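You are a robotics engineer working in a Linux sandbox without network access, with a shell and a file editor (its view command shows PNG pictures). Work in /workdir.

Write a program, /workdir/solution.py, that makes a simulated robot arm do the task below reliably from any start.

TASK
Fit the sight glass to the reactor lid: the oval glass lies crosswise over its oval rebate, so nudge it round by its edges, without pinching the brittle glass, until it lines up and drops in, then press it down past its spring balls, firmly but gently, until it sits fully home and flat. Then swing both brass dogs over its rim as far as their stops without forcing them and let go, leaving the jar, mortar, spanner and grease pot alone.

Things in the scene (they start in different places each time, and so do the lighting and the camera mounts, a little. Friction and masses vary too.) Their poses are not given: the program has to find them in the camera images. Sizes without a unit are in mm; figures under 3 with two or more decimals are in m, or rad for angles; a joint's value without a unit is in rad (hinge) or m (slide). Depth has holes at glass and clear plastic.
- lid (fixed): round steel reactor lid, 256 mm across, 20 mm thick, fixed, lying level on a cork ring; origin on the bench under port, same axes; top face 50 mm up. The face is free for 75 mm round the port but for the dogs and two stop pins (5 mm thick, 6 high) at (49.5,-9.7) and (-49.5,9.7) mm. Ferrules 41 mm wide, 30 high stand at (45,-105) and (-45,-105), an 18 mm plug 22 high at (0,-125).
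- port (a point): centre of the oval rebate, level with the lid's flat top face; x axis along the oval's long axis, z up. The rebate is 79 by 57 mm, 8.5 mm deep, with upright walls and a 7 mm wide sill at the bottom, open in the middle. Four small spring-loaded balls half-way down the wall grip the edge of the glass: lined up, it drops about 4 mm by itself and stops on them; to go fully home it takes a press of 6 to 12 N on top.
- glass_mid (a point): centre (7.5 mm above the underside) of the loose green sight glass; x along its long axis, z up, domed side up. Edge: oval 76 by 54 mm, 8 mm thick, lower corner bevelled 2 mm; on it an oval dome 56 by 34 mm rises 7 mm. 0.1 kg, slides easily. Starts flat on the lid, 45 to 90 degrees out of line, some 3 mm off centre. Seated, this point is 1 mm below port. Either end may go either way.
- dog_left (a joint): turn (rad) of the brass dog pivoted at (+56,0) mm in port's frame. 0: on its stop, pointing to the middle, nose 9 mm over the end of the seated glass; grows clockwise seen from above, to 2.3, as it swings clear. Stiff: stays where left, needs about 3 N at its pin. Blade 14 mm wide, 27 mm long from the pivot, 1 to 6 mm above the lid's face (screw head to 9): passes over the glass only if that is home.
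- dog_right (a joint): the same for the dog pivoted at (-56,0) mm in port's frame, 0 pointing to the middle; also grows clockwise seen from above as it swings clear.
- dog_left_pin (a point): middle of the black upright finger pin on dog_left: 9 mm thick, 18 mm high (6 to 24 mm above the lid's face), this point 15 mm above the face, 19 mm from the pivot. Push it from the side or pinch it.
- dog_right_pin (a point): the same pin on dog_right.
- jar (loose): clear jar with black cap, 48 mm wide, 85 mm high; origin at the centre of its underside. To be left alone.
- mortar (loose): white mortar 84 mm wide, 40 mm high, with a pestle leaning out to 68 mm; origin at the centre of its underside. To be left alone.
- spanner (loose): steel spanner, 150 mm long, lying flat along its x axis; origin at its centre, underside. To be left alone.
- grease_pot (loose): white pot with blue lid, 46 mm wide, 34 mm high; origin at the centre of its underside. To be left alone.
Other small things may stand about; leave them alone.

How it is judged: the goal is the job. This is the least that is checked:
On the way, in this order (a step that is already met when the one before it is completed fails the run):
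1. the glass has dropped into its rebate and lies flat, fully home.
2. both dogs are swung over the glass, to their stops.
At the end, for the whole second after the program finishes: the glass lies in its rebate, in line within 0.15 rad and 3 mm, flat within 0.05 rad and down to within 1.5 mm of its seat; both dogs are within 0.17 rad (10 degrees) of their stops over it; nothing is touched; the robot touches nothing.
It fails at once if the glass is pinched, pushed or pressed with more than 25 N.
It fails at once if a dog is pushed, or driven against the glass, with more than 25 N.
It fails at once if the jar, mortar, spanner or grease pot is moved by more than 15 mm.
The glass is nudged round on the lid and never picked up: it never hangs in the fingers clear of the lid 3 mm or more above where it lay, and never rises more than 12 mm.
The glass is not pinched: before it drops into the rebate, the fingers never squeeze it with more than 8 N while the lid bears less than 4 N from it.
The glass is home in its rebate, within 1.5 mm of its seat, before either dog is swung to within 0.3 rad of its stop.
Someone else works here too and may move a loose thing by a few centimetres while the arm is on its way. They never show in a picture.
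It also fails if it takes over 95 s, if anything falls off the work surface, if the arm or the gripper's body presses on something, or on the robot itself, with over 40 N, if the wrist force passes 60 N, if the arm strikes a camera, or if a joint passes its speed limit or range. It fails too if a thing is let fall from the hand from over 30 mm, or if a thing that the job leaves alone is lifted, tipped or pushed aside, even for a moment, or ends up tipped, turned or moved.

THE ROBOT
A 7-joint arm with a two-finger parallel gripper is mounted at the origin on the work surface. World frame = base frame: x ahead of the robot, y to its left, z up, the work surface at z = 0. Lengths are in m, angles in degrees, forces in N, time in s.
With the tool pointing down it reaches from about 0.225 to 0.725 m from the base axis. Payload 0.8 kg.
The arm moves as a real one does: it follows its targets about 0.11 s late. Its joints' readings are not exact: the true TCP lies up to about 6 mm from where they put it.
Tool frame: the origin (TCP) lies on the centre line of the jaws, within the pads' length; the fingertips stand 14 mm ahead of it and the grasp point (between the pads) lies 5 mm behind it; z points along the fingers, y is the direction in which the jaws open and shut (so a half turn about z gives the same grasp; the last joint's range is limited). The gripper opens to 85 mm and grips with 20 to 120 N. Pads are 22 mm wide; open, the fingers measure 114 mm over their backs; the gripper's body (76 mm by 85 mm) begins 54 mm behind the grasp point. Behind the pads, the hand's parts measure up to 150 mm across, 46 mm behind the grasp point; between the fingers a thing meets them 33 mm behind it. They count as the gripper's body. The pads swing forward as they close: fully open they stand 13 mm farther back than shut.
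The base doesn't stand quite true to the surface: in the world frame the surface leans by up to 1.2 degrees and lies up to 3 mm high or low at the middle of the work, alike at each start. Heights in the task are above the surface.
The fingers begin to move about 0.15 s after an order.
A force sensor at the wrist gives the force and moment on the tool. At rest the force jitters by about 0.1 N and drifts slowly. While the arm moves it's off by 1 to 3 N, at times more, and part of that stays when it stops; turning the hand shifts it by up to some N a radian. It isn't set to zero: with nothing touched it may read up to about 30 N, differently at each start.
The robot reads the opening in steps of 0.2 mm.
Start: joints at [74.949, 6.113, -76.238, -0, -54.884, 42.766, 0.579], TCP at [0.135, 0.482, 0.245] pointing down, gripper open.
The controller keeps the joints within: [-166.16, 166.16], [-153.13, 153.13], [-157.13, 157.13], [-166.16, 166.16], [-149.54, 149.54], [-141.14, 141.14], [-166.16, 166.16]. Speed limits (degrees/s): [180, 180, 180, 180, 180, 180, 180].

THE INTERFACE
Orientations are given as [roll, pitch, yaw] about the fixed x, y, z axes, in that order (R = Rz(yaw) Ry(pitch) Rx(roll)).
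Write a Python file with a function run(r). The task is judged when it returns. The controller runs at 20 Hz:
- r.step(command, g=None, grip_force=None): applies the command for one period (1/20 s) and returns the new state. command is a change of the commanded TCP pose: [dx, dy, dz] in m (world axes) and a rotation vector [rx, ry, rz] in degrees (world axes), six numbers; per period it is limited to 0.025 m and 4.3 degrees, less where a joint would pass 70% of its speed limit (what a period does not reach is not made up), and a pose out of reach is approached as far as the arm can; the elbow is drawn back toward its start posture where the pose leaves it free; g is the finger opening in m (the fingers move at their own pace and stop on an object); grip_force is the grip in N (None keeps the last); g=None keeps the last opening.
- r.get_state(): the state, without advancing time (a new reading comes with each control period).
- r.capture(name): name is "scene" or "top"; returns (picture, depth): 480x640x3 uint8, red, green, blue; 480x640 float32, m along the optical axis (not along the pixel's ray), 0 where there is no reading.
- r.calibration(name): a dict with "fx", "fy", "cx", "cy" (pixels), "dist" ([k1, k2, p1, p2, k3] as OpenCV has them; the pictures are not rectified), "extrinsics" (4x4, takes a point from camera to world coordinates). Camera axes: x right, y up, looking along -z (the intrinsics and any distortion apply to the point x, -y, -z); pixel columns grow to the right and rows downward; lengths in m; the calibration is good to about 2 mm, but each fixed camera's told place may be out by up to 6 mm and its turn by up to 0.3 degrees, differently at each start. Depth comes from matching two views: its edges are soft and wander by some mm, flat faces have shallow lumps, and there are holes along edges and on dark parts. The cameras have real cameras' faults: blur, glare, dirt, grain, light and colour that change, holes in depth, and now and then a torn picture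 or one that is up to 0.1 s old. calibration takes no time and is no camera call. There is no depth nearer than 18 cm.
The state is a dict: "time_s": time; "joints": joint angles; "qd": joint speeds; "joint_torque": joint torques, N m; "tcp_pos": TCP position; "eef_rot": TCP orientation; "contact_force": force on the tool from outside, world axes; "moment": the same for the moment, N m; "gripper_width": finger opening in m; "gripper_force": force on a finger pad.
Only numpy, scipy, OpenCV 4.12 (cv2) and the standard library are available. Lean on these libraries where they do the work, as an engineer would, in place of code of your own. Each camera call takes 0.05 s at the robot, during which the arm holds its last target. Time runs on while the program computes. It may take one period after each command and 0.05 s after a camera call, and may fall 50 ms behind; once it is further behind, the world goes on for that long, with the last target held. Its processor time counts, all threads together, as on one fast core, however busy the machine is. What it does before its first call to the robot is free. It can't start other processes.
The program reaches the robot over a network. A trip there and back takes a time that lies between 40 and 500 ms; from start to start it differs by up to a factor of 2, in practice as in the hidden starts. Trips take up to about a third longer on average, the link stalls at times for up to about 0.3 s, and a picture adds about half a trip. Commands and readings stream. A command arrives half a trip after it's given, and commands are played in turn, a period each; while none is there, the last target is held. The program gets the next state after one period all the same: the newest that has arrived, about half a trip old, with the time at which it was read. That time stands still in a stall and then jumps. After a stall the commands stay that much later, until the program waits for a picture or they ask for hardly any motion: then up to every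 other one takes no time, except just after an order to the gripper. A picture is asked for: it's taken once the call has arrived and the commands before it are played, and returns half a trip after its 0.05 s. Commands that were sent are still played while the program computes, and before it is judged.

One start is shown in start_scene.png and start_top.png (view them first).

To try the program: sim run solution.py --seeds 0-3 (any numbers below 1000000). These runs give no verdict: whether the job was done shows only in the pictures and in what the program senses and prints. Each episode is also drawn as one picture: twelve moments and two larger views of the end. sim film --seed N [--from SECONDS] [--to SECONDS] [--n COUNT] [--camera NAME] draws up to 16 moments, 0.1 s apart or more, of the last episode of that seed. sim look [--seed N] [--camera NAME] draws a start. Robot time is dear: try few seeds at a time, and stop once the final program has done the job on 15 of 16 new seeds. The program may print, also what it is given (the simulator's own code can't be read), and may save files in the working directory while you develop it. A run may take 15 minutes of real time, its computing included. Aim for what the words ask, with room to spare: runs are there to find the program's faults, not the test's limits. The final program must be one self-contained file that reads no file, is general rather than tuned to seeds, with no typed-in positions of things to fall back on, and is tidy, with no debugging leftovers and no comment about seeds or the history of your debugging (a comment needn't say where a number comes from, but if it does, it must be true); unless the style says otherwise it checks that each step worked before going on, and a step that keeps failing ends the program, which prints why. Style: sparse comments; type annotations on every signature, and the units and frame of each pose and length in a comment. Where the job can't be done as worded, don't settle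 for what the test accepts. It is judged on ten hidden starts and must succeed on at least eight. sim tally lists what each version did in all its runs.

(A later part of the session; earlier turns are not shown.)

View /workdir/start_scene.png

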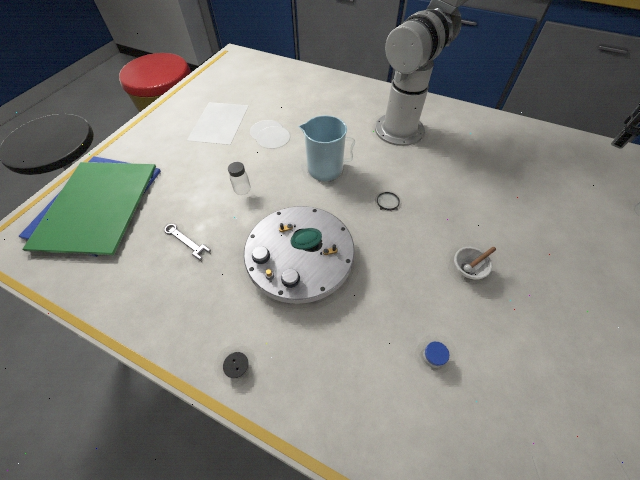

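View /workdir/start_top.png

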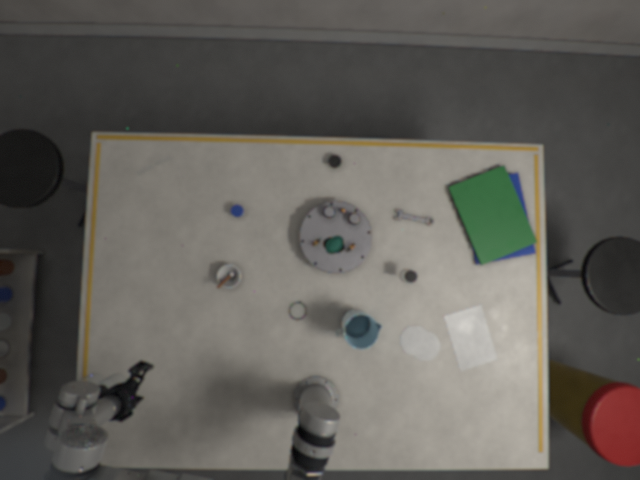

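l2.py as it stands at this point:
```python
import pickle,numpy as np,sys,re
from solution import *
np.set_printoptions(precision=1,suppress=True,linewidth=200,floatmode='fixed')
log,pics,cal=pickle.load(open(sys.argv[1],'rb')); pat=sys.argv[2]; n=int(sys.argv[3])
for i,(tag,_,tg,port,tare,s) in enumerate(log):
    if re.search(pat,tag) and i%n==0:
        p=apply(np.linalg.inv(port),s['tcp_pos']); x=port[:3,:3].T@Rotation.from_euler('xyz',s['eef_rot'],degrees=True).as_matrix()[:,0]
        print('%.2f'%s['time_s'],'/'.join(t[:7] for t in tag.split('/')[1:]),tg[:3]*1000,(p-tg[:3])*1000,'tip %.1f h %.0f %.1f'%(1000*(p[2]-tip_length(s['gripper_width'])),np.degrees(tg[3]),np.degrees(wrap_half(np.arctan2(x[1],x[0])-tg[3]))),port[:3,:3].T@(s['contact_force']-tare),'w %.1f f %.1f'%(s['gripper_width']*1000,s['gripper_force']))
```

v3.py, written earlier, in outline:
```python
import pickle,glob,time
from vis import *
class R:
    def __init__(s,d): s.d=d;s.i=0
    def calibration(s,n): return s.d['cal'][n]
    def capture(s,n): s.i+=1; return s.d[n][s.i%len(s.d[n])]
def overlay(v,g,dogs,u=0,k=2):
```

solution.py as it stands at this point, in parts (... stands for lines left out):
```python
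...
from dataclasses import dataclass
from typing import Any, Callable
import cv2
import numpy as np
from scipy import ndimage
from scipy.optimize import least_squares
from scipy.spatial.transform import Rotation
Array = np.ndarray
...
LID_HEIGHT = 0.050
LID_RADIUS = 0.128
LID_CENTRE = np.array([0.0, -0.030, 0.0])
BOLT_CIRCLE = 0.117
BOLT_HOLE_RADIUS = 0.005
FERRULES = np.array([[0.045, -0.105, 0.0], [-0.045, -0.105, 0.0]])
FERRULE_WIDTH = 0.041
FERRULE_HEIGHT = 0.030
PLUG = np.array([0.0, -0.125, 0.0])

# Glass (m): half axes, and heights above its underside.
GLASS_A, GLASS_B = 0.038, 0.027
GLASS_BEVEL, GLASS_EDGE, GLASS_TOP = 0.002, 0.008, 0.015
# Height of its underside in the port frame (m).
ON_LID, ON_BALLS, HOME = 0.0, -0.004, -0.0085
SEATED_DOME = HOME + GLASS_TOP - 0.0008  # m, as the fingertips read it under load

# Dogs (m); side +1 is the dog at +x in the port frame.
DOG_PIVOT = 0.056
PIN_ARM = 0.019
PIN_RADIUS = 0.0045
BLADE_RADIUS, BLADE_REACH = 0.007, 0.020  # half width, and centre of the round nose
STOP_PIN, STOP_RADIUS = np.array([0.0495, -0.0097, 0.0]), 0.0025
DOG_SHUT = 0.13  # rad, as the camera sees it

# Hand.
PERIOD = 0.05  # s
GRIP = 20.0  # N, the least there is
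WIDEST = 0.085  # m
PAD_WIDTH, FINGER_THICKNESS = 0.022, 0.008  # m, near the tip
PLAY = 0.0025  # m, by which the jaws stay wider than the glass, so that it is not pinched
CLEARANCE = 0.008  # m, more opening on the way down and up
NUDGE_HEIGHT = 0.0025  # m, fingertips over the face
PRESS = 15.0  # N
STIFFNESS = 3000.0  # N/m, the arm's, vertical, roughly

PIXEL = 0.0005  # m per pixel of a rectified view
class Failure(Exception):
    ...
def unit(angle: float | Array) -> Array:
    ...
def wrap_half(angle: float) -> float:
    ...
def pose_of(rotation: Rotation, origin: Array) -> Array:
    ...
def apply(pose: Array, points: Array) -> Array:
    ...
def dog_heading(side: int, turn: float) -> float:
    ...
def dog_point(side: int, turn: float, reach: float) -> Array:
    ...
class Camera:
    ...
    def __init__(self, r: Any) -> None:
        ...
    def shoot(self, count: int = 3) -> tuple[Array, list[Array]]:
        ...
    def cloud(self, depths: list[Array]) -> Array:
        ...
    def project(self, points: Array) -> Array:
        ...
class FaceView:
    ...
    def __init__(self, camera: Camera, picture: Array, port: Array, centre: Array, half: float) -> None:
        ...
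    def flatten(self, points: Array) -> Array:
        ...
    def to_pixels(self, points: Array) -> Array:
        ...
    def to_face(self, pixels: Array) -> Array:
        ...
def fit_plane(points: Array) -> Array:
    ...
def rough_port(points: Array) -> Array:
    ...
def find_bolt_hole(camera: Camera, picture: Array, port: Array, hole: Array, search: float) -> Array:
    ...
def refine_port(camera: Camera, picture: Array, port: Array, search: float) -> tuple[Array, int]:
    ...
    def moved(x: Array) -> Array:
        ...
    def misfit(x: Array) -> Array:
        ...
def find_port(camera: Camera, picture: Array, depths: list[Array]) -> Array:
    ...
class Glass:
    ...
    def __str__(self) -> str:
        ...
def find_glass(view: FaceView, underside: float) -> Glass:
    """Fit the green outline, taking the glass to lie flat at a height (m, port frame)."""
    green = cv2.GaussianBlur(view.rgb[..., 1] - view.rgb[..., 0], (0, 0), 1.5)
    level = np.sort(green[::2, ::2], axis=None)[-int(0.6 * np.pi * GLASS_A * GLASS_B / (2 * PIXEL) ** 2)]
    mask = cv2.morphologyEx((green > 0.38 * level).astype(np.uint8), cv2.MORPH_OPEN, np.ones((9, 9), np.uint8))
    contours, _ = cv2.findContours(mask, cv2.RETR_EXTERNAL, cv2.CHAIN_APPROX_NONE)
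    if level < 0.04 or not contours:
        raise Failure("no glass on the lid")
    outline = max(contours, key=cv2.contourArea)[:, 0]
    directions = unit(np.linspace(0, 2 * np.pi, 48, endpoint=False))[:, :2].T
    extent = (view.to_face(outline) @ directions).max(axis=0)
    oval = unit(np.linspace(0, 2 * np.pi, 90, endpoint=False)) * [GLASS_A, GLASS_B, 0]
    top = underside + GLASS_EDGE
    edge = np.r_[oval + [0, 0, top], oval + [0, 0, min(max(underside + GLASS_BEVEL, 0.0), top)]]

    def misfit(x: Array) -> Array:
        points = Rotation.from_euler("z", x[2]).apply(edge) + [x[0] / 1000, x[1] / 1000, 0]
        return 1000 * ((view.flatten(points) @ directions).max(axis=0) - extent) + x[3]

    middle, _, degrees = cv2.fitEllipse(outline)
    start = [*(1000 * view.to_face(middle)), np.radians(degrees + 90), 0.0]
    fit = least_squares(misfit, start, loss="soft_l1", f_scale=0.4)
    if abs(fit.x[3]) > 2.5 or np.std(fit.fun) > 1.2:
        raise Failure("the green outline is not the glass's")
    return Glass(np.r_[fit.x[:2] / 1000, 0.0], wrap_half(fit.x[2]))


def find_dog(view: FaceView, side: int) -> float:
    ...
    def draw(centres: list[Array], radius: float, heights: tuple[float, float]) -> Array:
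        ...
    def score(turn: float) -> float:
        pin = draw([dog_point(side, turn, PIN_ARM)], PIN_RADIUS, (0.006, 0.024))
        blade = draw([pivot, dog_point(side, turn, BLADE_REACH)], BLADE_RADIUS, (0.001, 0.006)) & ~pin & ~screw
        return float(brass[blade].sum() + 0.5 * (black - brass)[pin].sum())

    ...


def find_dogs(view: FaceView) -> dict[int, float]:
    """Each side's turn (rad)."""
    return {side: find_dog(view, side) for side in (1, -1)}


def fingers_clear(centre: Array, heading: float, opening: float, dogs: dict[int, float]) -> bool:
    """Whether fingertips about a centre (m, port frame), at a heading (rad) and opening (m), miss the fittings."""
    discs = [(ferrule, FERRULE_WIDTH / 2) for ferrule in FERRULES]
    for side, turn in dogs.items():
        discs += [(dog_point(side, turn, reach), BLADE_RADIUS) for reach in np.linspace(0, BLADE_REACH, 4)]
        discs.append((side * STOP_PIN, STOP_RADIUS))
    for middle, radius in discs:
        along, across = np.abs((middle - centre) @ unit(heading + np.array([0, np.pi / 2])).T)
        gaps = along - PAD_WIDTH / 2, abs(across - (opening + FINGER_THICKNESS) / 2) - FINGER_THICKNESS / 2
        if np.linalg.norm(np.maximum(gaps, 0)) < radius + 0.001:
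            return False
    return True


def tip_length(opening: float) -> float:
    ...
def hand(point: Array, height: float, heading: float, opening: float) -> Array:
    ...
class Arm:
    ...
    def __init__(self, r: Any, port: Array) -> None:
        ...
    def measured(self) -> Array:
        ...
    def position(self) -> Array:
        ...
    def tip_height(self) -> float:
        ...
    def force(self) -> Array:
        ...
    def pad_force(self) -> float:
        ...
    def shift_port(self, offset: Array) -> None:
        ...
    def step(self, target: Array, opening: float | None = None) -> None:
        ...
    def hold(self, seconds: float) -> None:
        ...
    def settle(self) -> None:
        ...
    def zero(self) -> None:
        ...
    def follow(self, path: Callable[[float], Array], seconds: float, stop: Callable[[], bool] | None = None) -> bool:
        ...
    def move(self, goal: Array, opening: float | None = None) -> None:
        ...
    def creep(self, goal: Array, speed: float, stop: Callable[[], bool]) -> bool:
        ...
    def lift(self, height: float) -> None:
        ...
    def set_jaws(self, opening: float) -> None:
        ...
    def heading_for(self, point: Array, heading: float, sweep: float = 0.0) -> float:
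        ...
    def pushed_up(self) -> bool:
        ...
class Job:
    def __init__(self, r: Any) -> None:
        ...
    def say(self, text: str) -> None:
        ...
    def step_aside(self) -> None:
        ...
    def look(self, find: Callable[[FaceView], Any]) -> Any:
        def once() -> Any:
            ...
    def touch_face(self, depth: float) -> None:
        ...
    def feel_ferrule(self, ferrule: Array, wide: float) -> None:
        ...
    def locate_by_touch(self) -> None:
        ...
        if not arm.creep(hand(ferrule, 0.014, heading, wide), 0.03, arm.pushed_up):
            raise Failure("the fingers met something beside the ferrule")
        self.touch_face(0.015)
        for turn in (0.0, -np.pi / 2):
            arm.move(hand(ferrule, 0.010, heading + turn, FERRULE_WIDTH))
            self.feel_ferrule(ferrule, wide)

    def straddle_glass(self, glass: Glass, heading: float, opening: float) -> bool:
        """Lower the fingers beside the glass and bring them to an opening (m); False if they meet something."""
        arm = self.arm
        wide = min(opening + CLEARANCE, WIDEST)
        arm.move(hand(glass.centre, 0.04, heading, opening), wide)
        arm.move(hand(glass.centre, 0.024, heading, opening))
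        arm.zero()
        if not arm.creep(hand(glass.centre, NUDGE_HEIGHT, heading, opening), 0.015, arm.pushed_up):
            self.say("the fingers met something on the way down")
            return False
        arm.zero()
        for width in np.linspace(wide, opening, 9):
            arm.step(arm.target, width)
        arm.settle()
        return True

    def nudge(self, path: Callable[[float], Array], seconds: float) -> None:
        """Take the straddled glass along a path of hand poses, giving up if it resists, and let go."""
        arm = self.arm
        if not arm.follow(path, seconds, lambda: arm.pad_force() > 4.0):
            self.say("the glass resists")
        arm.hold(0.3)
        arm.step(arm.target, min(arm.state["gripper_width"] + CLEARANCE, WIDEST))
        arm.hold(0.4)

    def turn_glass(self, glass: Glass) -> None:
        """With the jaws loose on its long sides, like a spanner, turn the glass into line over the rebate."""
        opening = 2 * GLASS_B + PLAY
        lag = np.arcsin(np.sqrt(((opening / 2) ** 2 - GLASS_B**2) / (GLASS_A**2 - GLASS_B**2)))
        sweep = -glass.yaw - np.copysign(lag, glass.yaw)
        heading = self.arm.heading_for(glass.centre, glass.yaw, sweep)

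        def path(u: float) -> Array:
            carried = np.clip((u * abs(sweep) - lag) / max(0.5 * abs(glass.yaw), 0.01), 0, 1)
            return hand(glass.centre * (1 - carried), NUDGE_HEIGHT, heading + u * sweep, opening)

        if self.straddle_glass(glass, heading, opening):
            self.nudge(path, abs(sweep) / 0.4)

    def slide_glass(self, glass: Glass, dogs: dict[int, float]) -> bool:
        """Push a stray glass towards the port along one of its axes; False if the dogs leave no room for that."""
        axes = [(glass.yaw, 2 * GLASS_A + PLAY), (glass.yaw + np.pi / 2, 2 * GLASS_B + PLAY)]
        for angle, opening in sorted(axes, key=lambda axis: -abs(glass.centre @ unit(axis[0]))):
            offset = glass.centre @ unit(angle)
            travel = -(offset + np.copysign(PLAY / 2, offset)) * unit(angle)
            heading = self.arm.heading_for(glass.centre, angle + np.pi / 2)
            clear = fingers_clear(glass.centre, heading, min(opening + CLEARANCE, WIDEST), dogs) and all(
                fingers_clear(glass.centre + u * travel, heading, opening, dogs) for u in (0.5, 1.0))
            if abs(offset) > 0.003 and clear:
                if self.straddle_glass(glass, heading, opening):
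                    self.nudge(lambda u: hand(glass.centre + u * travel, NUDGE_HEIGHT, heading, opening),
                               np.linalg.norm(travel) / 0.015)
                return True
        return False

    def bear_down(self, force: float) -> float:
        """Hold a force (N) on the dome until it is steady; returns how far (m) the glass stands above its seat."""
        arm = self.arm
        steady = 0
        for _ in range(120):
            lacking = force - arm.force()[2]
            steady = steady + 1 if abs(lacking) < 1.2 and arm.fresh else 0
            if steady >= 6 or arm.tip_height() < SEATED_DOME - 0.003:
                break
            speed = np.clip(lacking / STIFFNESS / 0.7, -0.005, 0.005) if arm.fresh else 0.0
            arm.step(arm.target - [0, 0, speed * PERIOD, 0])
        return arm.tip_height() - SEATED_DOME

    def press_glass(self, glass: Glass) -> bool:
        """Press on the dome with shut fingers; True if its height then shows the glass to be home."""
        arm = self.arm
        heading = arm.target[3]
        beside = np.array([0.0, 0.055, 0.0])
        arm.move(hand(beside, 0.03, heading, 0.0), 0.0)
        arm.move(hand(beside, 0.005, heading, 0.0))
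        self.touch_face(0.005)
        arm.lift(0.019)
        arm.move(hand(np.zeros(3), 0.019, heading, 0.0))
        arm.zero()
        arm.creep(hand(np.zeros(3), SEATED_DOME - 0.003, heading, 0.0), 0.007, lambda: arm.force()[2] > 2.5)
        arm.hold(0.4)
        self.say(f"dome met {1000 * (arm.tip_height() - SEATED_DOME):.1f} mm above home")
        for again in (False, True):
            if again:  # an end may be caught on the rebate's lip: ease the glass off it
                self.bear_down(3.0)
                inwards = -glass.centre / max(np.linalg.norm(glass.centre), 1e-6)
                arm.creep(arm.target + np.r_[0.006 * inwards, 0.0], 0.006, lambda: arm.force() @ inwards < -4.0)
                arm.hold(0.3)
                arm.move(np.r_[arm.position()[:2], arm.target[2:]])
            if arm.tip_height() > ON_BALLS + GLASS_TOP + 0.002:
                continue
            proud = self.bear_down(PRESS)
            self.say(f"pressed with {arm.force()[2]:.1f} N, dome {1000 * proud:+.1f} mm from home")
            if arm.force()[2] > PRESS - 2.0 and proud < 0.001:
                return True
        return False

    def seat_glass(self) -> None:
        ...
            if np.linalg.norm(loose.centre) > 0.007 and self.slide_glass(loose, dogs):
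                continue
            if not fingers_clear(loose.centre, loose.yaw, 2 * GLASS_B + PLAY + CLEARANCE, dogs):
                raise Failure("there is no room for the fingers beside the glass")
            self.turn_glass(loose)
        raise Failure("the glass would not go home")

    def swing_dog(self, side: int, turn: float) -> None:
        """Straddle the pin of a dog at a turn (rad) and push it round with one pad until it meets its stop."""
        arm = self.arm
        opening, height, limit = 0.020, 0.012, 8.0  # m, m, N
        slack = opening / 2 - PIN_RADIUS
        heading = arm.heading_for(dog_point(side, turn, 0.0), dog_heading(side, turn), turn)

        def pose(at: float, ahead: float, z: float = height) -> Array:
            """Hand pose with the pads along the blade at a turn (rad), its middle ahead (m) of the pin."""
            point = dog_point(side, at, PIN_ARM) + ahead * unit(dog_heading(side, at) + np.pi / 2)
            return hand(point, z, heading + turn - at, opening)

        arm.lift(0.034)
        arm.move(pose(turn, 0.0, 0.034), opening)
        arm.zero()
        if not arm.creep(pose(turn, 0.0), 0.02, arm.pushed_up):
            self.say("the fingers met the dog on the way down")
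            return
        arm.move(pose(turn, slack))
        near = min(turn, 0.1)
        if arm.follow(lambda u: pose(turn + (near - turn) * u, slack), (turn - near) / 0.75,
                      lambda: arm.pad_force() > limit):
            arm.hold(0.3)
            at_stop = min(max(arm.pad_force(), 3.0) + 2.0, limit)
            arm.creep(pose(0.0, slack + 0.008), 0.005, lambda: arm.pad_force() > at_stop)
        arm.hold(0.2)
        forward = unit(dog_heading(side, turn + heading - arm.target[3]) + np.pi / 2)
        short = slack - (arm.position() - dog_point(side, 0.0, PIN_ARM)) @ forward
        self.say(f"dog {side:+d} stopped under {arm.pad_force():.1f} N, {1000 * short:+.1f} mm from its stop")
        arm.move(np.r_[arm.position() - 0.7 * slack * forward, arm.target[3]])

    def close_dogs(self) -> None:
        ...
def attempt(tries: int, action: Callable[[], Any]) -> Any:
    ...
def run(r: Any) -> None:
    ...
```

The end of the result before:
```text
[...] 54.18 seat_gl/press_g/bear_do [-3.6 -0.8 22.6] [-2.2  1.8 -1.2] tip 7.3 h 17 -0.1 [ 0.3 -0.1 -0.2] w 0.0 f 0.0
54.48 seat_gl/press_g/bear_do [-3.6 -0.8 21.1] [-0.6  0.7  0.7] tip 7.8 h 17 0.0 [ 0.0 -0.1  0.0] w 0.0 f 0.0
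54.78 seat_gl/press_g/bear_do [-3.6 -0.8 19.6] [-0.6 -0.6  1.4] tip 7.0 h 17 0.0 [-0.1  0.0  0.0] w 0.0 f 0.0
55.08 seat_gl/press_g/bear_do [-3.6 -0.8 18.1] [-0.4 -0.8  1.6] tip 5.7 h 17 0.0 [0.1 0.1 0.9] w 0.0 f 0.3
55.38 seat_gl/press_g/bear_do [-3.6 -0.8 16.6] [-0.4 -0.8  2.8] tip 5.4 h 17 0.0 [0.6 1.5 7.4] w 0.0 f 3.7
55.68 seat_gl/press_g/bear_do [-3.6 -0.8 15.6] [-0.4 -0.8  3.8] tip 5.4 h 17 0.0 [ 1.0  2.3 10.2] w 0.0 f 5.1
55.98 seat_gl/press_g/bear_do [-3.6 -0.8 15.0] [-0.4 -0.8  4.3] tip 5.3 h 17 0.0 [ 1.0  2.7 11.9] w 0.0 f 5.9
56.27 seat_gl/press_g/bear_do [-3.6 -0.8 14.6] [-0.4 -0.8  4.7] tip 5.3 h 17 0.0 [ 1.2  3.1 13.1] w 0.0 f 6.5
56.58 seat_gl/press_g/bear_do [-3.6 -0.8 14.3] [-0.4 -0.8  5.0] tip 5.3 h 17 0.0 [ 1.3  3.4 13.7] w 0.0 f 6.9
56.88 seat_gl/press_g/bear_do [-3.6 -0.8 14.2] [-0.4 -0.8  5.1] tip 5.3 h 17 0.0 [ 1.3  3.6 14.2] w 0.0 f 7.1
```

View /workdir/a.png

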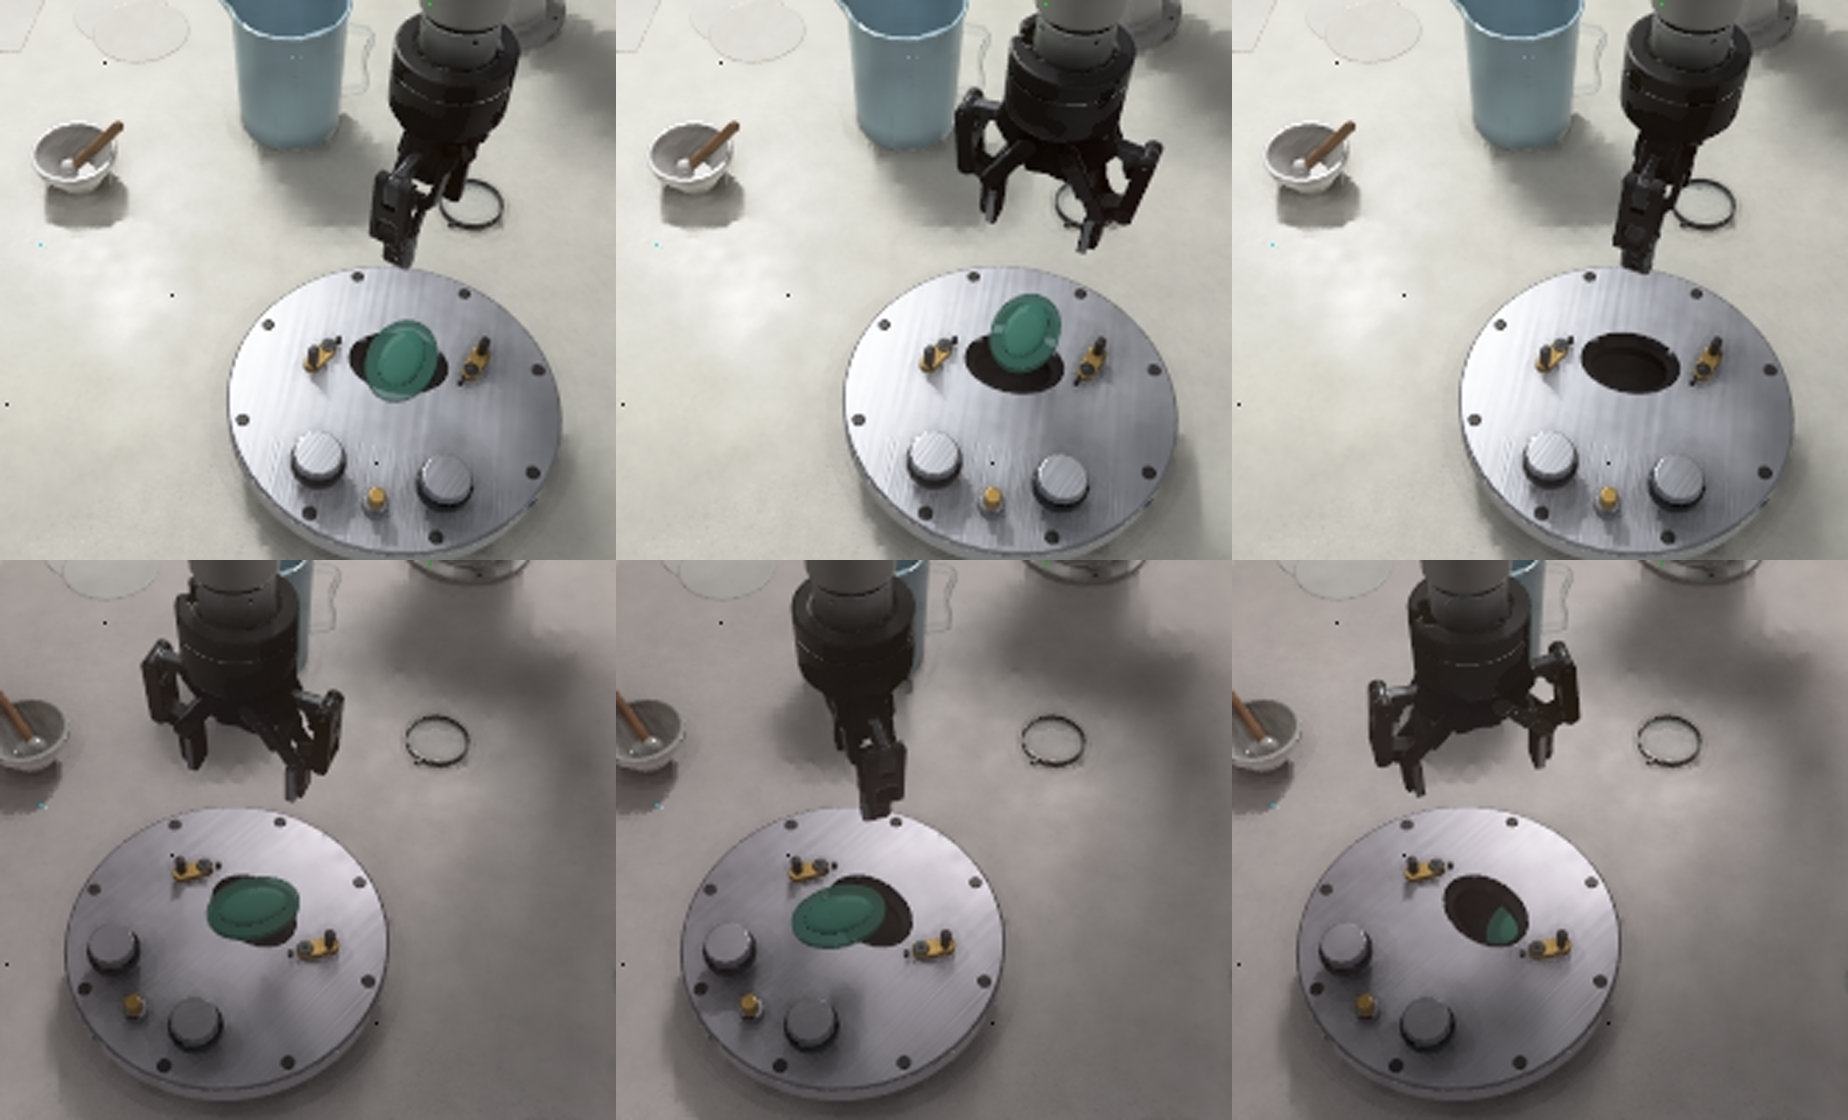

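```bash
cd /workdir; python3 - <<'E'
s=open('solution.py').read()
def rep(a,b):
    global s
    assert s.count(a)==1,a
    s=s.replace(a,b)
a=s.index("    def straddle_glass"); b=s.index("    def bear_down")
s=s[:a]+'''    def nudge(self, path: Callable[[float], Array], seconds: float, dogs: dict[int, float]) -> None:
        """Set the jaws loosely on the glass's long sides and take it along path(0..1) of hand poses."""
        arm = self.arm
        wide = CAGE + CLEARANCE
        if not all(fingers_clear(path(u), CAGE if u else wide, dogs) for u in np.linspace(0, 1, 9)):
            raise Failure("there is no room for the fingers beside the glass")
        arm.move(path(0) + [0, 0, 0.038, 0], wide)
        arm.move(path(0) + [0, 0, 0.022, 0])
        arm.zero()
        if not arm.creep(path(0), 0.015, arm.pushed_up):
            self.say("the fingers met something on the way down")
            return
        arm.zero()
        for opening in np.linspace(wide, CAGE, 9):
            arm.step(arm.target, opening)
        arm.settle()
        if not arm.follow(path, seconds, lambda: arm.pad_force() > 4.0 or np.linalg.norm(arm.force()) > 7.0):
            self.say("the glass resists")
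        arm.hold(0.3)
        arm.step(arm.target, wide)
        arm.hold(0.4)

    def turn_glass(self, glass: Glass, end: Array, dogs: dict[int, float]) -> None:
        """Turn the glass into line as with a loose spanner, carrying its centre to a point (m, port frame)."""
        lag = np.arcsin(np.sqrt(((CAGE / 2) ** 2 - GLASS_B**2) / (GLASS_A**2 - GLASS_B**2)))
        sweep = -glass.yaw - np.copysign(lag, glass.yaw)
        heading = self.arm.heading_for(glass.centre, glass.yaw, sweep)

        def path(u: float) -> Array:
            carried = np.clip((u * abs(sweep) - lag) / max(0.5 * abs(glass.yaw), 0.01), 0, 1)
            return hand(glass.centre + carried * (end - glass.centre), NUDGE_HEIGHT, heading + u * sweep, CAGE)

        self.nudge(path, abs(sweep) / 0.4, dogs)

    def slide_glass(self, glass: Glass, distance: float, dogs: dict[int, float]) -> None:
        """Push the glass a distance (m) along its own y axis."""
        travel = (distance + np.copysign(CAGE / 2 - GLASS_B, distance)) * unit(glass.yaw + np.pi / 2)
        heading = self.arm.heading_for(glass.centre, glass.yaw)
        self.nudge(lambda u: hand(glass.centre + u * travel, NUDGE_HEIGHT, heading, CAGE), abs(distance) / 0.015, dogs)

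    def work_glass_in(self, glass: Glass, dogs: dict[int, float]) -> None:
        """One nudge towards the rebate. A stray glass is only slid sideways: end first it would fall through."""
        along, across = unit(glass.yaw), unit(glass.yaw + np.pi / 2)
        if np.linalg.norm(glass.centre) < STRAY:
            self.turn_glass(glass, np.zeros(3), dogs)
        elif abs(glass.centre @ along) < STRAY:
            self.slide_glass(glass, -glass.centre @ across, dogs)
        elif abs(glass.centre[0]) > 0.003 and abs(across[0]) > 0.5:
            self.slide_glass(glass, -glass.centre[0] / across[0], dogs)
        elif abs(glass.yaw) > IN_LINE:
            self.turn_glass(glass, glass.centre * [0, 1, 0], dogs)
        else:
            raise Failure("the glass lies too far along the rebate to be nudged in")

'''+s[b:]
a=s.index("        self.say(f\"dome met"); b=s.index("    def swing_dog")
s=s[:a]+'''        if self.press_home():
            return True
        self.ease_off_lip(glass)
        return self.press_home()

    def seat_glass(self) -> None:
        for _ in range(5):
            self.step_aside()
            loose, sunk, dogs = self.look(
                lambda view: (find_glass(view, ON_LID), find_glass(view, ON_BALLS), find_dogs(view)))
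            if abs(sunk.yaw) < IN_LINE and np.linalg.norm(sunk.centre) < STRAY:
                self.say(f"glass in line: {sunk}")
                if self.press_glass(sunk):
                    return
            else:
                self.say(f"glass loose: {loose}")
                self.work_glass_in(loose, dogs)
        raise Failure("the glass would not go home")

'''+s[b:]
a=s.index("    def bear_down"); b=s.index("    def press_glass")
s=s[:a]+'''    def press_home(self) -> bool:
        """With the fingertips on the dome of a glass that has dropped, build up the press; True if it is then home."""
        arm = self.arm
        if arm.tip_height() > ON_BALLS + GLASS_TOP + 0.002:
            self.say("the glass has not dropped")
            return False
        steady = 0
        for _ in range(120):
            lacking = PRESS - arm.force()[2]
            steady = steady + 1 if lacking < 1.2 else 0
            if steady >= 6 or arm.tip_height() < SEATED_DOME - 0.003:
                break
            speed = np.clip(lacking / STIFFNESS / 0.7, -0.005, 0.005) if arm.fresh else 0.0
            arm.step(arm.target - [0, 0, speed * PERIOD, 0])
        proud = arm.tip_height() - SEATED_DOME
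        self.say(f"pressed with {arm.force()[2]:.1f} N, dome {1000 * proud:+.1f} mm from home")
        return steady >= 6 and proud < 0.001

    def ease_off_lip(self, glass: Glass) -> None:
        """Resting lightly on the dome, draw a glass that is caught on the rebate's lip towards the middle."""
        arm = self.arm
        inwards = -glass.centre / max(np.linalg.norm(glass.centre), 1e-6)
        arm.move(np.r_[arm.target[:2], arm.position()[2] - 0.0008, arm.target[3]])
        arm.hold(0.4)
        arm.creep(arm.target + np.r_[0.007 * inwards, 0.0], 0.006, lambda: arm.force() @ inwards < -4.0)
        arm.hold(0.3)
        arm.move(np.r_[arm.position()[:2], arm.target[2:]])

'''+s[b:]
rep("""WIDEST = 0.085  # m
""","")
rep("PLAY = 0.0025  # m, by which the jaws stay wider than the glass, so that it is not pinched","CAGE = 2 * GLASS_B + 0.0025  # m, the jaws stay wider than the glass, so it is not pinched")
rep("as the fingertips read it under load\n","as the fingertips read it under load\nIN_LINE = 0.2  # rad, within which its bevel leads it into the rebate\nSTRAY = 0.008  # m off centre, beyond which it must be slid back first\n")
rep('''def fingers_clear(centre: Array, heading: float, opening: float, dogs: dict[int, float]) -> bool:
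    """Whether fingertips about a centre (m, port frame), at a heading (rad) and opening (m), miss the fittings."""
''','''def fingers_clear(pose: Array, opening: float, dogs: dict[int, float]) -> bool:
    """Whether the fingertips, at a hand pose and an opening (m), miss the lid's fittings seen from above."""
    centre, heading = np.r_[pose[:2], 0.0], pose[3]
''')
rep("(0.001, 0.006))","(0.005, 0.006))")
open('solution.py','w').write(s)

t=open('stray.txt').read()
t=t.replace("PLAY",".0025").replace("self.straddle_glass(","straddle(self,").replace("self.nudge(","nudge(self,").replace("        import __main__\n","")
t+='''
def straddle(self,g,h,op):
    a=self.arm;w=min(op+.008,.085);a.move(hand(g.centre,.04,h,op),w);a.move(hand(g.centre,.012,h,op));a.zero();a.move(hand(g.centre,NUDGE_HEIGHT,h,op));a.set_jaws(op)
def nudge(self,p,T):
    a=self.arm;a.follow(p,T);a.hold(.3);a.step(a.target,min(a.state['gripper_width']+.008,.085));a.hold(.4)
'''
open('stray.txt','w').write(t)
E
cat solution.py stray.txt wrap.txt > dev.py; sim run dev.py --seeds 8-9;  sim run dev.py --seeds 4
```

```text
seed 8: ran (61.05 s, 0.05 s of it while the program computed)
  peaks (forces smoothed over 0.04 s; joint_speed as a share of its limit): {'wrist_N': 12.24, 'joint_speed': 0.43}
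  printed:
      8.9 s  lid's face felt, -1.7 mm
     11.8 s  ferrule felt, +2.2 mm
     15.9 s  ferrule felt, -5.5 mm
    HARNESS over 26.7
     28.5 s  glass loose: (+4.7, +27.3) mm, +79 degrees
     36.5 s  glass loose: (+0.0, +28.5) mm, +78 degrees
     48.5 s  glass loose: (-0.7, +29.0) mm, -0 degrees
    trying again: the green outline is not the glass's
    trying again: the green outline is not the glass's
    stopped: the green outline is not the glass's
    data/r29131.pkl
seed 9: ran (53.69 s)
  peaks (forces smoothed over 0.04 s; joint_speed as a share of its limit): {'wrist_N': 14.93, 'joint_speed': 0.45}
  printed:
      9.2 s  lid's face felt, -3.5 mm
     11.8 s  ferrule felt, -0.2 mm
     15.8 s  ferrule felt, +1.7 mm
    HARNESS (+5.7, -3.0) mm, -51 degrees
    HARNESS over 34.3083
     36.2 s  glass in line: (+5.3, -0.7) mm, +3 degrees
     39.4 s  lid's face felt, +1.3 mm
     45.1 s  pressed with 14.2 N, dome +3.4 mm from home
     50.1 s  pressed with 14.2 N, dome -0.4 mm from home
    (+0.4, -0.8) mm, -0 degrees
     52.0 s  done
    data/r4654.pkl
seed 8 drawn, picture: /workdir/pics/film_26_8.png
seed 9 drawn, picture: /workdir/pics/film_26_9.png
2 run
seed 4: ran (62.3 s, 0.06 s of it while the program computed)
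  peaks (forces smoothed over 0.04 s; joint_speed as a share of its limit): {'wrist_N': 6.86, 'joint_speed': 0.43}
  printed:
     10.0 s  lid's face felt, -7.2 mm
     12.6 s  ferrule felt, -3.1 mm
     16.9 s  ferrule felt, +2.5 mm
    HARNESS over 26.3833
     28.3 s  glass loose: (-12.5, -22.4) mm, +60 degrees
     37.5 s  glass loose: (-0.5, -30.1) mm, +59 degrees
     49.2 s  glass loose: (-0.2, -29.9) mm, +2 degrees
    trying again: the green outline is not the glass's
    trying again: the green outline is not the glass's
    stopped: the green outline is not the glass's
    data/r12269.pkl
seed 4 drawn, picture: /workdir/pics/film_27_4.png
1 run
```

```bash
cd /workdir; python3 - <<'E'
import pickle,cv2,numpy as np
rows=[]
for f in('r29131','r12269'):
    log,pics,cal=pickle.load(open(f'data/{f}.pkl','rb'))
    rows.append(np.hstack([cv2.resize(pics[i][1][0][190:300,260:380,::-1],None,fx=5,fy=5,interpolation=cv2.INTER_CUBIC) for i in(10,13,16)]))
cv2.imwrite('a.png',np.vstack(rows))
E
python3 l2.py data/r29131.pkl slide_glass/nudge/[fh] 3 | tail -20
```

View /workdir/a.png

```text
34.37 seat_gl/work_gl/slide_g/nudge/hold [-1.2 28.5 12.3] [ 0.1 -0.0 -0.2] tip 2.3 h -101 0.0 [-0.1 -0.1 -0.2] w 56.5 f 0.1
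34.51 seat_gl/work_gl/slide_g/nudge/hold [-1.2 28.5 12.3] [ 0.0 -0.1 -0.1] tip 4.0 h -101 0.0 [ 0.0 -0.2  0.3] w 63.3 f 0.0
34.67 seat_gl/work_gl/slide_g/nudge/hold [-1.2 28.5 12.3] [ 0.0 -0.1  0.0] tip 4.4 h -101 -0.0 [-0.1 -0.1 -0.2] w 64.6 f 0.0
53.67 seat_gl/work_gl/slide_g/nudge/follow [-0.7 29.0 12.3] [ 0.1  0.3 -0.2] tip 2.3 h -180 -0.0 [ 0.1 -0.1 -0.2] w 56.5 f 0.0
53.83 seat_gl/work_gl/slide_g/nudge/follow [-0.7 26.7 12.3] [ 0.1  2.4 -0.5] tip 2.0 h -180 -0.0 [-0.4  0.0 -0.3] w 56.5 f 0.0
53.98 seat_gl/work_gl/slide_g/nudge/follow [-0.7 24.3 12.3] [ 0.2  2.5 -0.6] tip 1.9 h -180 0.0 [-0.3  0.2 -0.5] w 56.5 f 0.0
54.12 seat_gl/work_gl/slide_g/nudge/follow [-0.7 22.0 12.3] [ 0.1  2.2 -0.4] tip 2.1 h -180 -0.0 [-0.3  0.4 -0.7] w 56.5 f 0.1
54.27 seat_gl/work_gl/slide_g/nudge/follow [-0.7 19.7 12.3] [ 0.1  2.2 -0.2] tip 2.3 h -180 -0.0 [-0.1  0.0 -0.7] w 56.5 f 0.1
54.42 seat_gl/work_gl/slide_g/nudge/follow [-0.7 17.4 12.3] [ 0.1  2.2 -0.1] tip 2.4 h -180 -0.0 [ 0.3  0.4 -0.4] w 56.5 f 0.1
54.58 seat_gl/work_gl/slide_g/nudge/follow [-0.7 15.0 12.3] [ 0.1  2.1 -0.1] tip 2.4 h -180 -0.0 [-0.1  0.6 -0.6] w 56.5 f 0.1
54.73 seat_gl/work_gl/slide_g/nudge/follow [-0.7 12.7 12.3] [ 0.1  2.1 -0.1] tip 2.4 h -180 -0.0 [ 0.2  0.2 -0.3] w 56.5 f 0.1
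54.88 seat_gl/work_gl/slide_g/nudge/follow [-0.7 10.4 12.3] [ 0.1  2.1 -0.1] tip 2.4 h -180 -0.0 [-0.1  0.4 -0.2] w 56.5 f 0.1
55.02 seat_gl/work_gl/slide_g/nudge/follow [-0.7  8.1 12.3] [ 0.1  2.1 -0.1] tip 2.4 h -180 -0.0 [0.1 0.8 0.1] w 56.5 f 0.1
55.17 seat_gl/work_gl/slide_g/nudge/follow [-0.7  5.7 12.3] [ 0.1  1.9 -0.1] tip 2.4 h -180 0.0 [-0.3 -0.1 -0.3] w 56.5 f 0.0
55.33 seat_gl/work_gl/slide_g/nudge/follow [-0.7  3.4 12.3] [-0.0  2.1 -0.1] tip 2.4 h -180 0.0 [0.2 0.4 0.3] w 56.5 f 0.0
55.48 seat_gl/work_gl/slide_g/nudge/follow [-0.7  1.1 12.3] [-0.0  2.2 -0.1] tip 2.4 h -180 0.0 [0.0 0.1 0.1] w 56.5 f 0.2
55.62 seat_gl/work_gl/slide_g/nudge/hold [-0.7 -1.2 12.3] [-0.1  4.1 -0.5] tip 2.0 h -180 -0.0 [-0.4  2.3  0.6] w 56.5 f 1.0
55.77 seat_gl/work_gl/slide_g/nudge/hold [-0.7 -1.2 12.3] [ 0.0  3.8 -0.9] tip 1.6 h -180 -0.0 [-0.2  4.3  1.4] w 56.5 f 2.1
56.07 seat_gl/work_gl/slide_g/nudge/hold [-0.7 -1.2 12.3] [ 0.4  3.3 -0.6] tip 1.8 h -180 -0.0 [0.5 5.1 1.7] w 56.5 f 2.5
56.23 seat_gl/work_gl/slide_g/nudge/hold [-0.7 -1.2 12.3] [ 0.1 -1.4  0.5] tip 4.9 h -180 -0.0 [0.3 2.0 0.8] w 64.4 f 0.8
```

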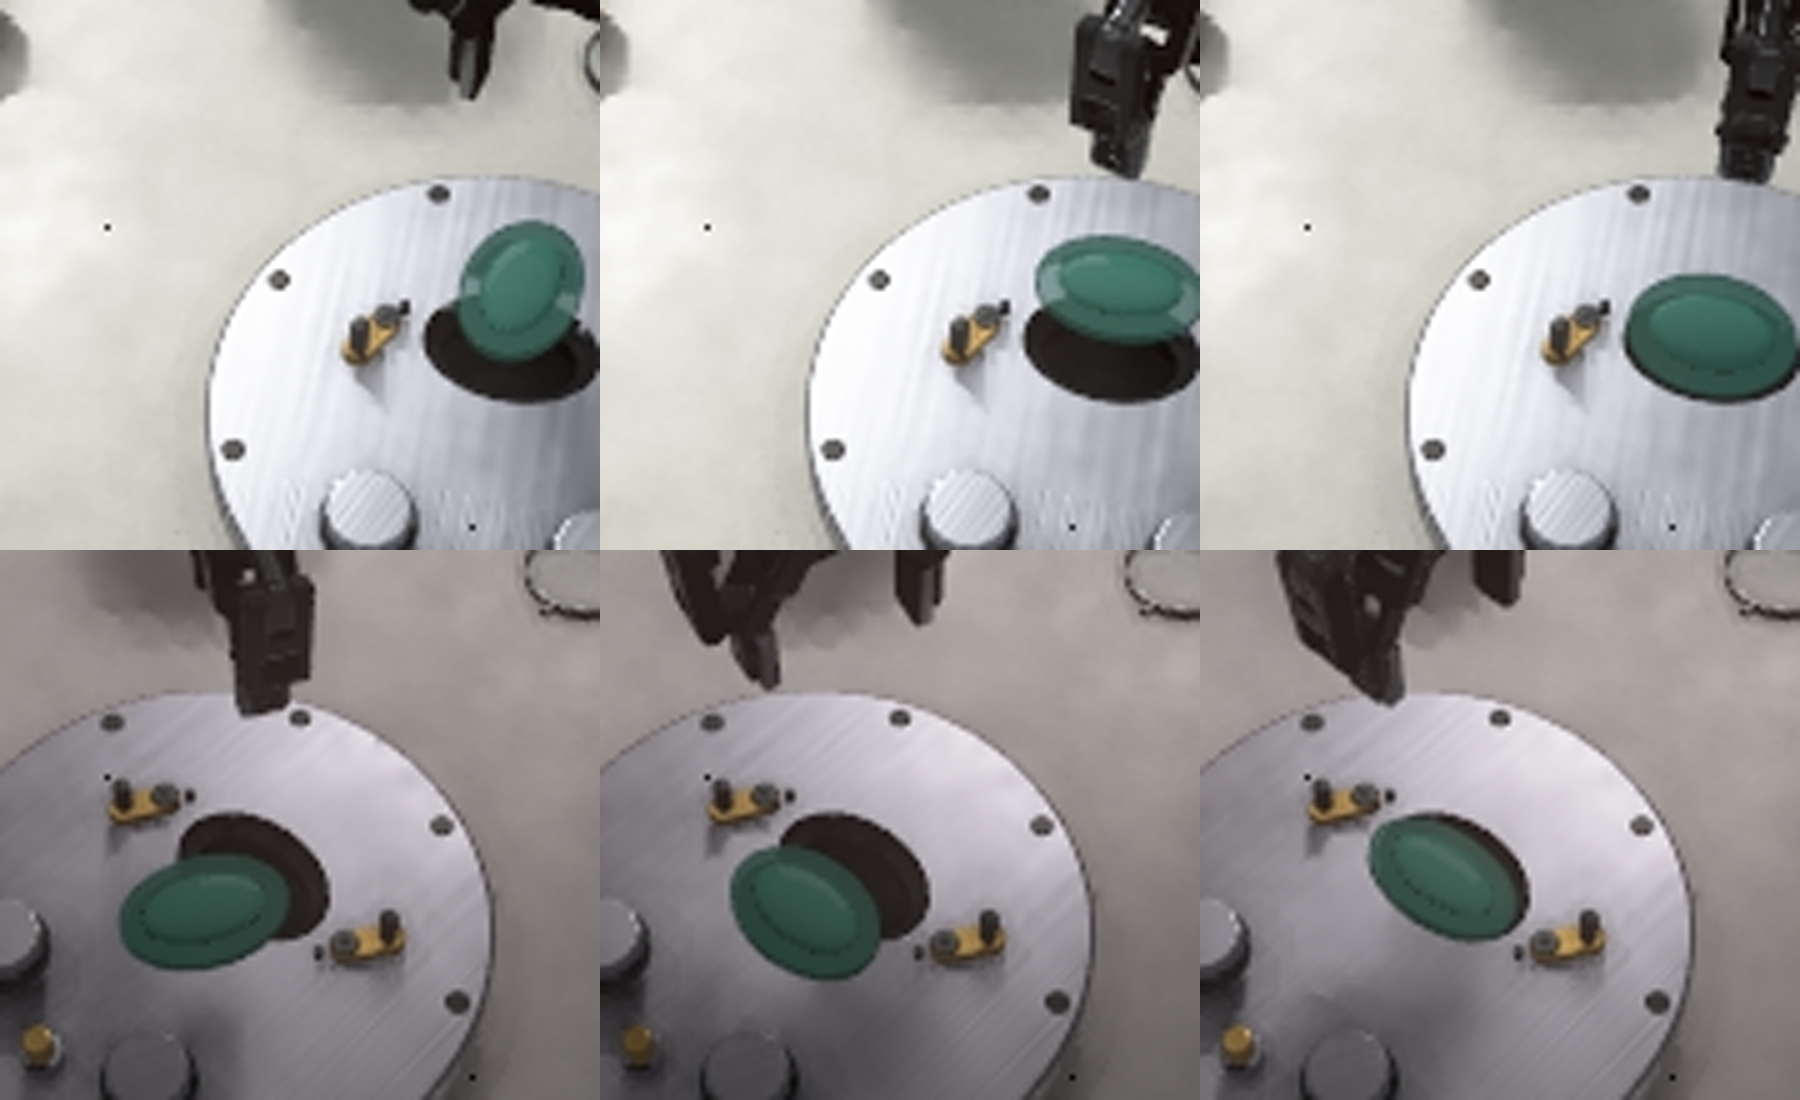

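```bash
cd /workdir; python3 - <<'E'
import pickle
from v3 import R
from solution import *
s=open('solution.py').read().replace("    if abs(fit.x[3]) > 2.5","    print(np.round([level,*fit.x,np.std(fit.fun)],2))\n    if 0 and abs(fit.x[3]) > 2.5").replace("or np.std(fit.fun) > 1.2","")
g={'__name__':'solution'};exec(s,g)
for f in('r29131','r12269'):
    log,pics,cal=pickle.load(open(f'data/{f}.pkl','rb'))
    c=Camera(R({'cal':{'scene':cal},'scene':[p[1] for p in pics[:3]]})); port=find_port(c,*c.shoot())
    v=FaceView(c,np.median([p[1][0] for p in pics[-3:]],0).astype(np.float32),port,np.zeros(3),.11)
    g['find_glass'](v,0);g['find_glass'](v,-.004)
E
sed -i 's/if abs(fit.x\[3\]) > 2.5 or np.std(fit.fun) > 1.2:/if abs(fit.x[3]) > 4.0 or np.std(fit.fun) > 2.5:  # mm; wide enough for a tilted glass/; s/abs(glass.centre\[0\]) > 0.003 and/abs(glass.centre[0]) > 0.005 and/' solution.py
cat solution.py stray.txt wrap.txt > dev.py; sim run dev.py --seeds 4,8
```

```text
[ 0.2  -0.94  3.63  3.09  0.76  1.31]
[ 0.2  -0.91  5.72  3.09  1.36  1.48]
[ 0.19 -0.55 -6.56  3.22 -1.42  1.54]
[ 0.19 -1.91 -5.31  3.2  -0.95  1.54]
seed 4: ran (91.27 s, 0.06 s of it while the program computed)
  peaks (forces smoothed over 0.04 s; joint_speed as a share of its limit): {'wrist_N': 16.48, 'joint_speed': 0.43}
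  printed:
     10.0 s  lid's face felt, -7.2 mm
     12.6 s  ferrule felt, -3.1 mm
     16.9 s  ferrule felt, +2.5 mm
    HARNESS over 26.3833
     28.3 s  glass loose: (-12.5, -22.4) mm, +60 degrees
     37.5 s  glass loose: (-0.5, -30.1) mm, +59 degrees
     49.2 s  glass loose: (-0.2, -29.9) mm, +2 degrees
     59.6 s  glass in line: (-1.9, -5.4) mm, +3 degrees
     63.0 s  lid's face felt, +0.3 mm
     68.6 s  pressed with 14.2 N, dome +4.5 mm from home
     73.8 s  pressed with 14.2 N, dome +2.0 mm from home
     75.6 s  glass in line: (-2.3, -5.9) mm, +3 degrees
     79.1 s  lid's face felt, +0.0 mm
     84.7 s  pressed with 14.1 N, dome +4.5 mm from home
     89.9 s  pressed with 14.1 N, dome +2.0 mm from home
    stopped: the glass would not go home
    data/r12269.pkl
seed 8: ran (95.22 s, 0.06 s of it while the program computed)
  peaks (forces smoothed over 0.04 s; joint_speed as a share of its limit): {'wrist_N': 15.22, 'joint_speed': 0.43}
  printed:
      8.9 s  lid's face felt, -1.7 mm
     11.8 s  ferrule felt, +2.2 mm
     15.9 s  ferrule felt, -5.5 mm
    HARNESS over 26.7
     28.5 s  glass loose: (+4.7, +27.3) mm, +79 degrees
     40.4 s  glass loose: (+0.0, +27.6) mm, +0 degrees
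     50.2 s  glass in line: (-1.5, +6.0) mm, -6 degrees
     53.5 s  lid's face felt, +1.1 mm
     59.2 s  pressed with 14.2 N, dome +4.2 mm from home
     63.7 s  pressed with 14.0 N, dome +4.2 mm from home
     65.5 s  glass in line: (-1.6, +6.0) mm, -6 degrees
     68.8 s  lid's face felt, +0.0 mm
     74.2 s  pressed with 14.3 N, dome +4.2 mm from home
     78.6 s  pressed with 14.4 N, dome +3.3 mm from home
     80.5 s  glass in line: (-1.7, +6.1) mm, -6 degrees
     83.8 s  lid's face felt, -0.0 mm
     89.3 s  pressed with 14.2 N, dome +4.1 mm from home
     93.8 s  pressed with 14.0 N, dome +4.1 mm from home
    stopped: the glass would not go home
    data/r29131.pkl
seed 4 drawn, picture: /workdir/pics/film_29_4.png
seed 8 drawn, picture: /workdir/pics/film_29_8.png
2 run
```

```bash
cd /workdir; python3 - <<'E'
s=open('solution.py').read()
def rep(a,b):
    global s
    assert s.count(a)==1,a
    s=s.replace(a,b)
rep('''seconds: float, dogs: dict[int, float]) -> None:
        """Set the jaws loosely on the glass's long sides and take it along path(0..1) of hand poses."""''','''seconds: float, limit: float, dogs: dict[int, float]) -> None:
        """Set the jaws loosely on the glass's long sides and take it along path(0..1) of hand poses,
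        giving up at a force limit (N)."""''')
rep("arm.pad_force() > 4.0 or np.linalg.norm(arm.force()) > 7.0","arm.pad_force() > limit or np.linalg.norm(arm.force()) > limit + 3.0")
rep("abs(sweep) / 0.4, dogs)","abs(sweep) / 0.4, 4.0, dogs)")
rep('''        travel = (distance + np.copysign(CAGE / 2 - GLASS_B, distance)) * unit(glass.yaw + np.pi / 2)
''','''        # In line, its leading edge dips into the rebate and has to push the spring balls aside.
        extra = CAGE / 2 - GLASS_B + (0.005 if abs(glass.yaw) < IN_LINE else 0.0)
        travel = (distance + np.copysign(extra, distance)) * unit(glass.yaw + np.pi / 2)
''')
rep('''        self.nudge(lambda u: hand(glass.centre + u * travel, NUDGE_HEIGHT, heading, CAGE), abs(distance) / 0.015, dogs)
''','''        self.nudge(lambda u: hand(glass.centre + u * travel, NUDGE_HEIGHT, heading, CAGE),
                   np.linalg.norm(travel) / 0.012, 10.0, dogs)
''')
open('solution.py','w').write(s)
E
cat solution.py stray.txt wrap.txt > dev.py; sim run dev.py --seeds 4,8;  python3 l2.py data/r29131.pkl slide_glass/nudge/[fh] 3 | tail -12
```

```text
seed 4: ran (74.08 s, 0.07 s of it while the program computed)
  peaks (forces smoothed over 0.04 s; joint_speed as a share of its limit): {'wrist_N': 14.38, 'joint_speed': 0.43}
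  printed:
     10.0 s  lid's face felt, -7.2 mm
     12.6 s  ferrule felt, -3.1 mm
     16.9 s  ferrule felt, +2.5 mm
    HARNESS over 26.3833
     28.3 s  glass loose: (-12.5, -22.4) mm, +60 degrees
     37.9 s  glass loose: (-0.6, -30.1) mm, +59 degrees
     49.5 s  glass loose: (+0.1, -30.5) mm, +2 degrees
     60.9 s  glass in line: (+0.4, -1.3) mm, +1 degrees
     64.2 s  lid's face felt, +0.3 mm
     70.4 s  pressed with 14.2 N, dome -0.1 mm from home
    (+0.1, -0.7) mm, -0 degrees
     72.2 s  done
    data/r12269.pkl
seed 8: ran (73.81 s, 0.05 s of it while the program computed)
  peaks (forces smoothed over 0.04 s; joint_speed as a share of its limit): {'wrist_N': 15.04, 'joint_speed': 0.43}
  printed:
      8.9 s  lid's face felt, -1.7 mm
     11.8 s  ferrule felt, +2.2 mm
     15.9 s  ferrule felt, -5.5 mm
    HARNESS over 26.7
     28.5 s  glass loose: (+4.7, +27.3) mm, +79 degrees
     40.4 s  glass loose: (+0.0, +27.6) mm, +0 degrees
     51.1 s  glass loose: (-2.6, +2.7) mm, -15 degrees
     60.7 s  glass in line: (-0.9, -1.7) mm, -3 degrees
     64.0 s  lid's face felt, +1.1 mm
     70.1 s  pressed with 14.4 N, dome -0.4 mm from home
    (-0.5, -0.3) mm, +0 degrees
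     71.9 s  done
    data/r29131.pkl
seed 4 drawn, picture: /workdir/pics/film_31_4.png
seed 8 drawn, picture: /workdir/pics/film_31_8.png
2 run
47.49 seat_gl/work_gl/slide_g/nudge/follow [ 0.1  5.0 12.3] [-0.1  1.4  0.1] tip 2.6 h -180 -0.0 [-0.5  0.3  0.2] w 56.5 f 0.0
47.64 seat_gl/work_gl/slide_g/nudge/follow [ 0.1  3.3 12.3] [-0.1  1.5  0.1] tip 2.6 h -180 -0.0 [-0.1 -0.1 -0.1] w 56.5 f 0.0
47.79 seat_gl/work_gl/slide_g/nudge/follow [ 0.1  1.5 12.3] [-0.1  1.8  0.1] tip 2.5 h -180 0.0 [-0.5  0.6  0.4] w 56.5 f 0.2
47.94 seat_gl/work_gl/slide_g/nudge/follow [ 0.1 -0.3 12.3] [-0.1  3.2 -0.3] tip 2.2 h -180 -0.0 [-0.1  1.6  0.6] w 56.5 f 0.9
48.08 seat_gl/work_gl/slide_g/nudge/follow [ 0.1 -2.1 12.3] [ 0.1  4.7 -0.6] tip 1.9 h -180 -0.0 [-0.1  4.0  1.5] w 56.5 f 1.9
48.23 seat_gl/work_gl/slide_g/nudge/follow [ 0.1 -3.9 12.3] [ 0.1  6.2 -0.8] tip 1.7 h -180 -0.0 [0.3 6.2 2.7] w 56.5 f 3.1
48.38 seat_gl/work_gl/slide_g/nudge/follow [ 0.1 -5.7 12.3] [ 0.4  7.7 -1.2] tip 1.3 h -180 -0.1 [0.5 7.6 3.2] w 56.5 f 3.6
48.54 seat_gl/work_gl/slide_g/nudge/hold [ 0.1 -6.2 12.3] [ 0.5  8.2 -1.4] tip 1.1 h -180 -0.1 [0.3 8.9 4.3] w 56.5 f 4.6
48.69 seat_gl/work_gl/slide_g/nudge/hold [ 0.1 -6.2 12.3] [ 0.5  8.2 -1.4] tip 1.1 h -180 -0.1 [0.1 9.4 4.4] w 56.5 f 4.8
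48.84 seat_gl/work_gl/slide_g/nudge/hold [ 0.1 -6.2 12.3] [ 0.5  8.2 -1.4] tip 1.1 h -180 -0.1 [0.2 9.6 4.5] w 56.5 f 4.9
48.98 seat_gl/work_gl/slide_g/nudge/hold [ 0.1 -6.2 12.3] [ 0.4  5.8 -1.4] tip 2.1 h -180 -0.0 [-0.3  5.5  1.4] w 61.2 f 2.4
49.14 seat_gl/work_gl/slide_g/nudge/hold [ 0.1 -6.2 12.3] [ 0.4  3.5 -0.7] tip 3.7 h -180 -0.0 [0.4 5.1 2.0] w 64.6 f 2.5
```

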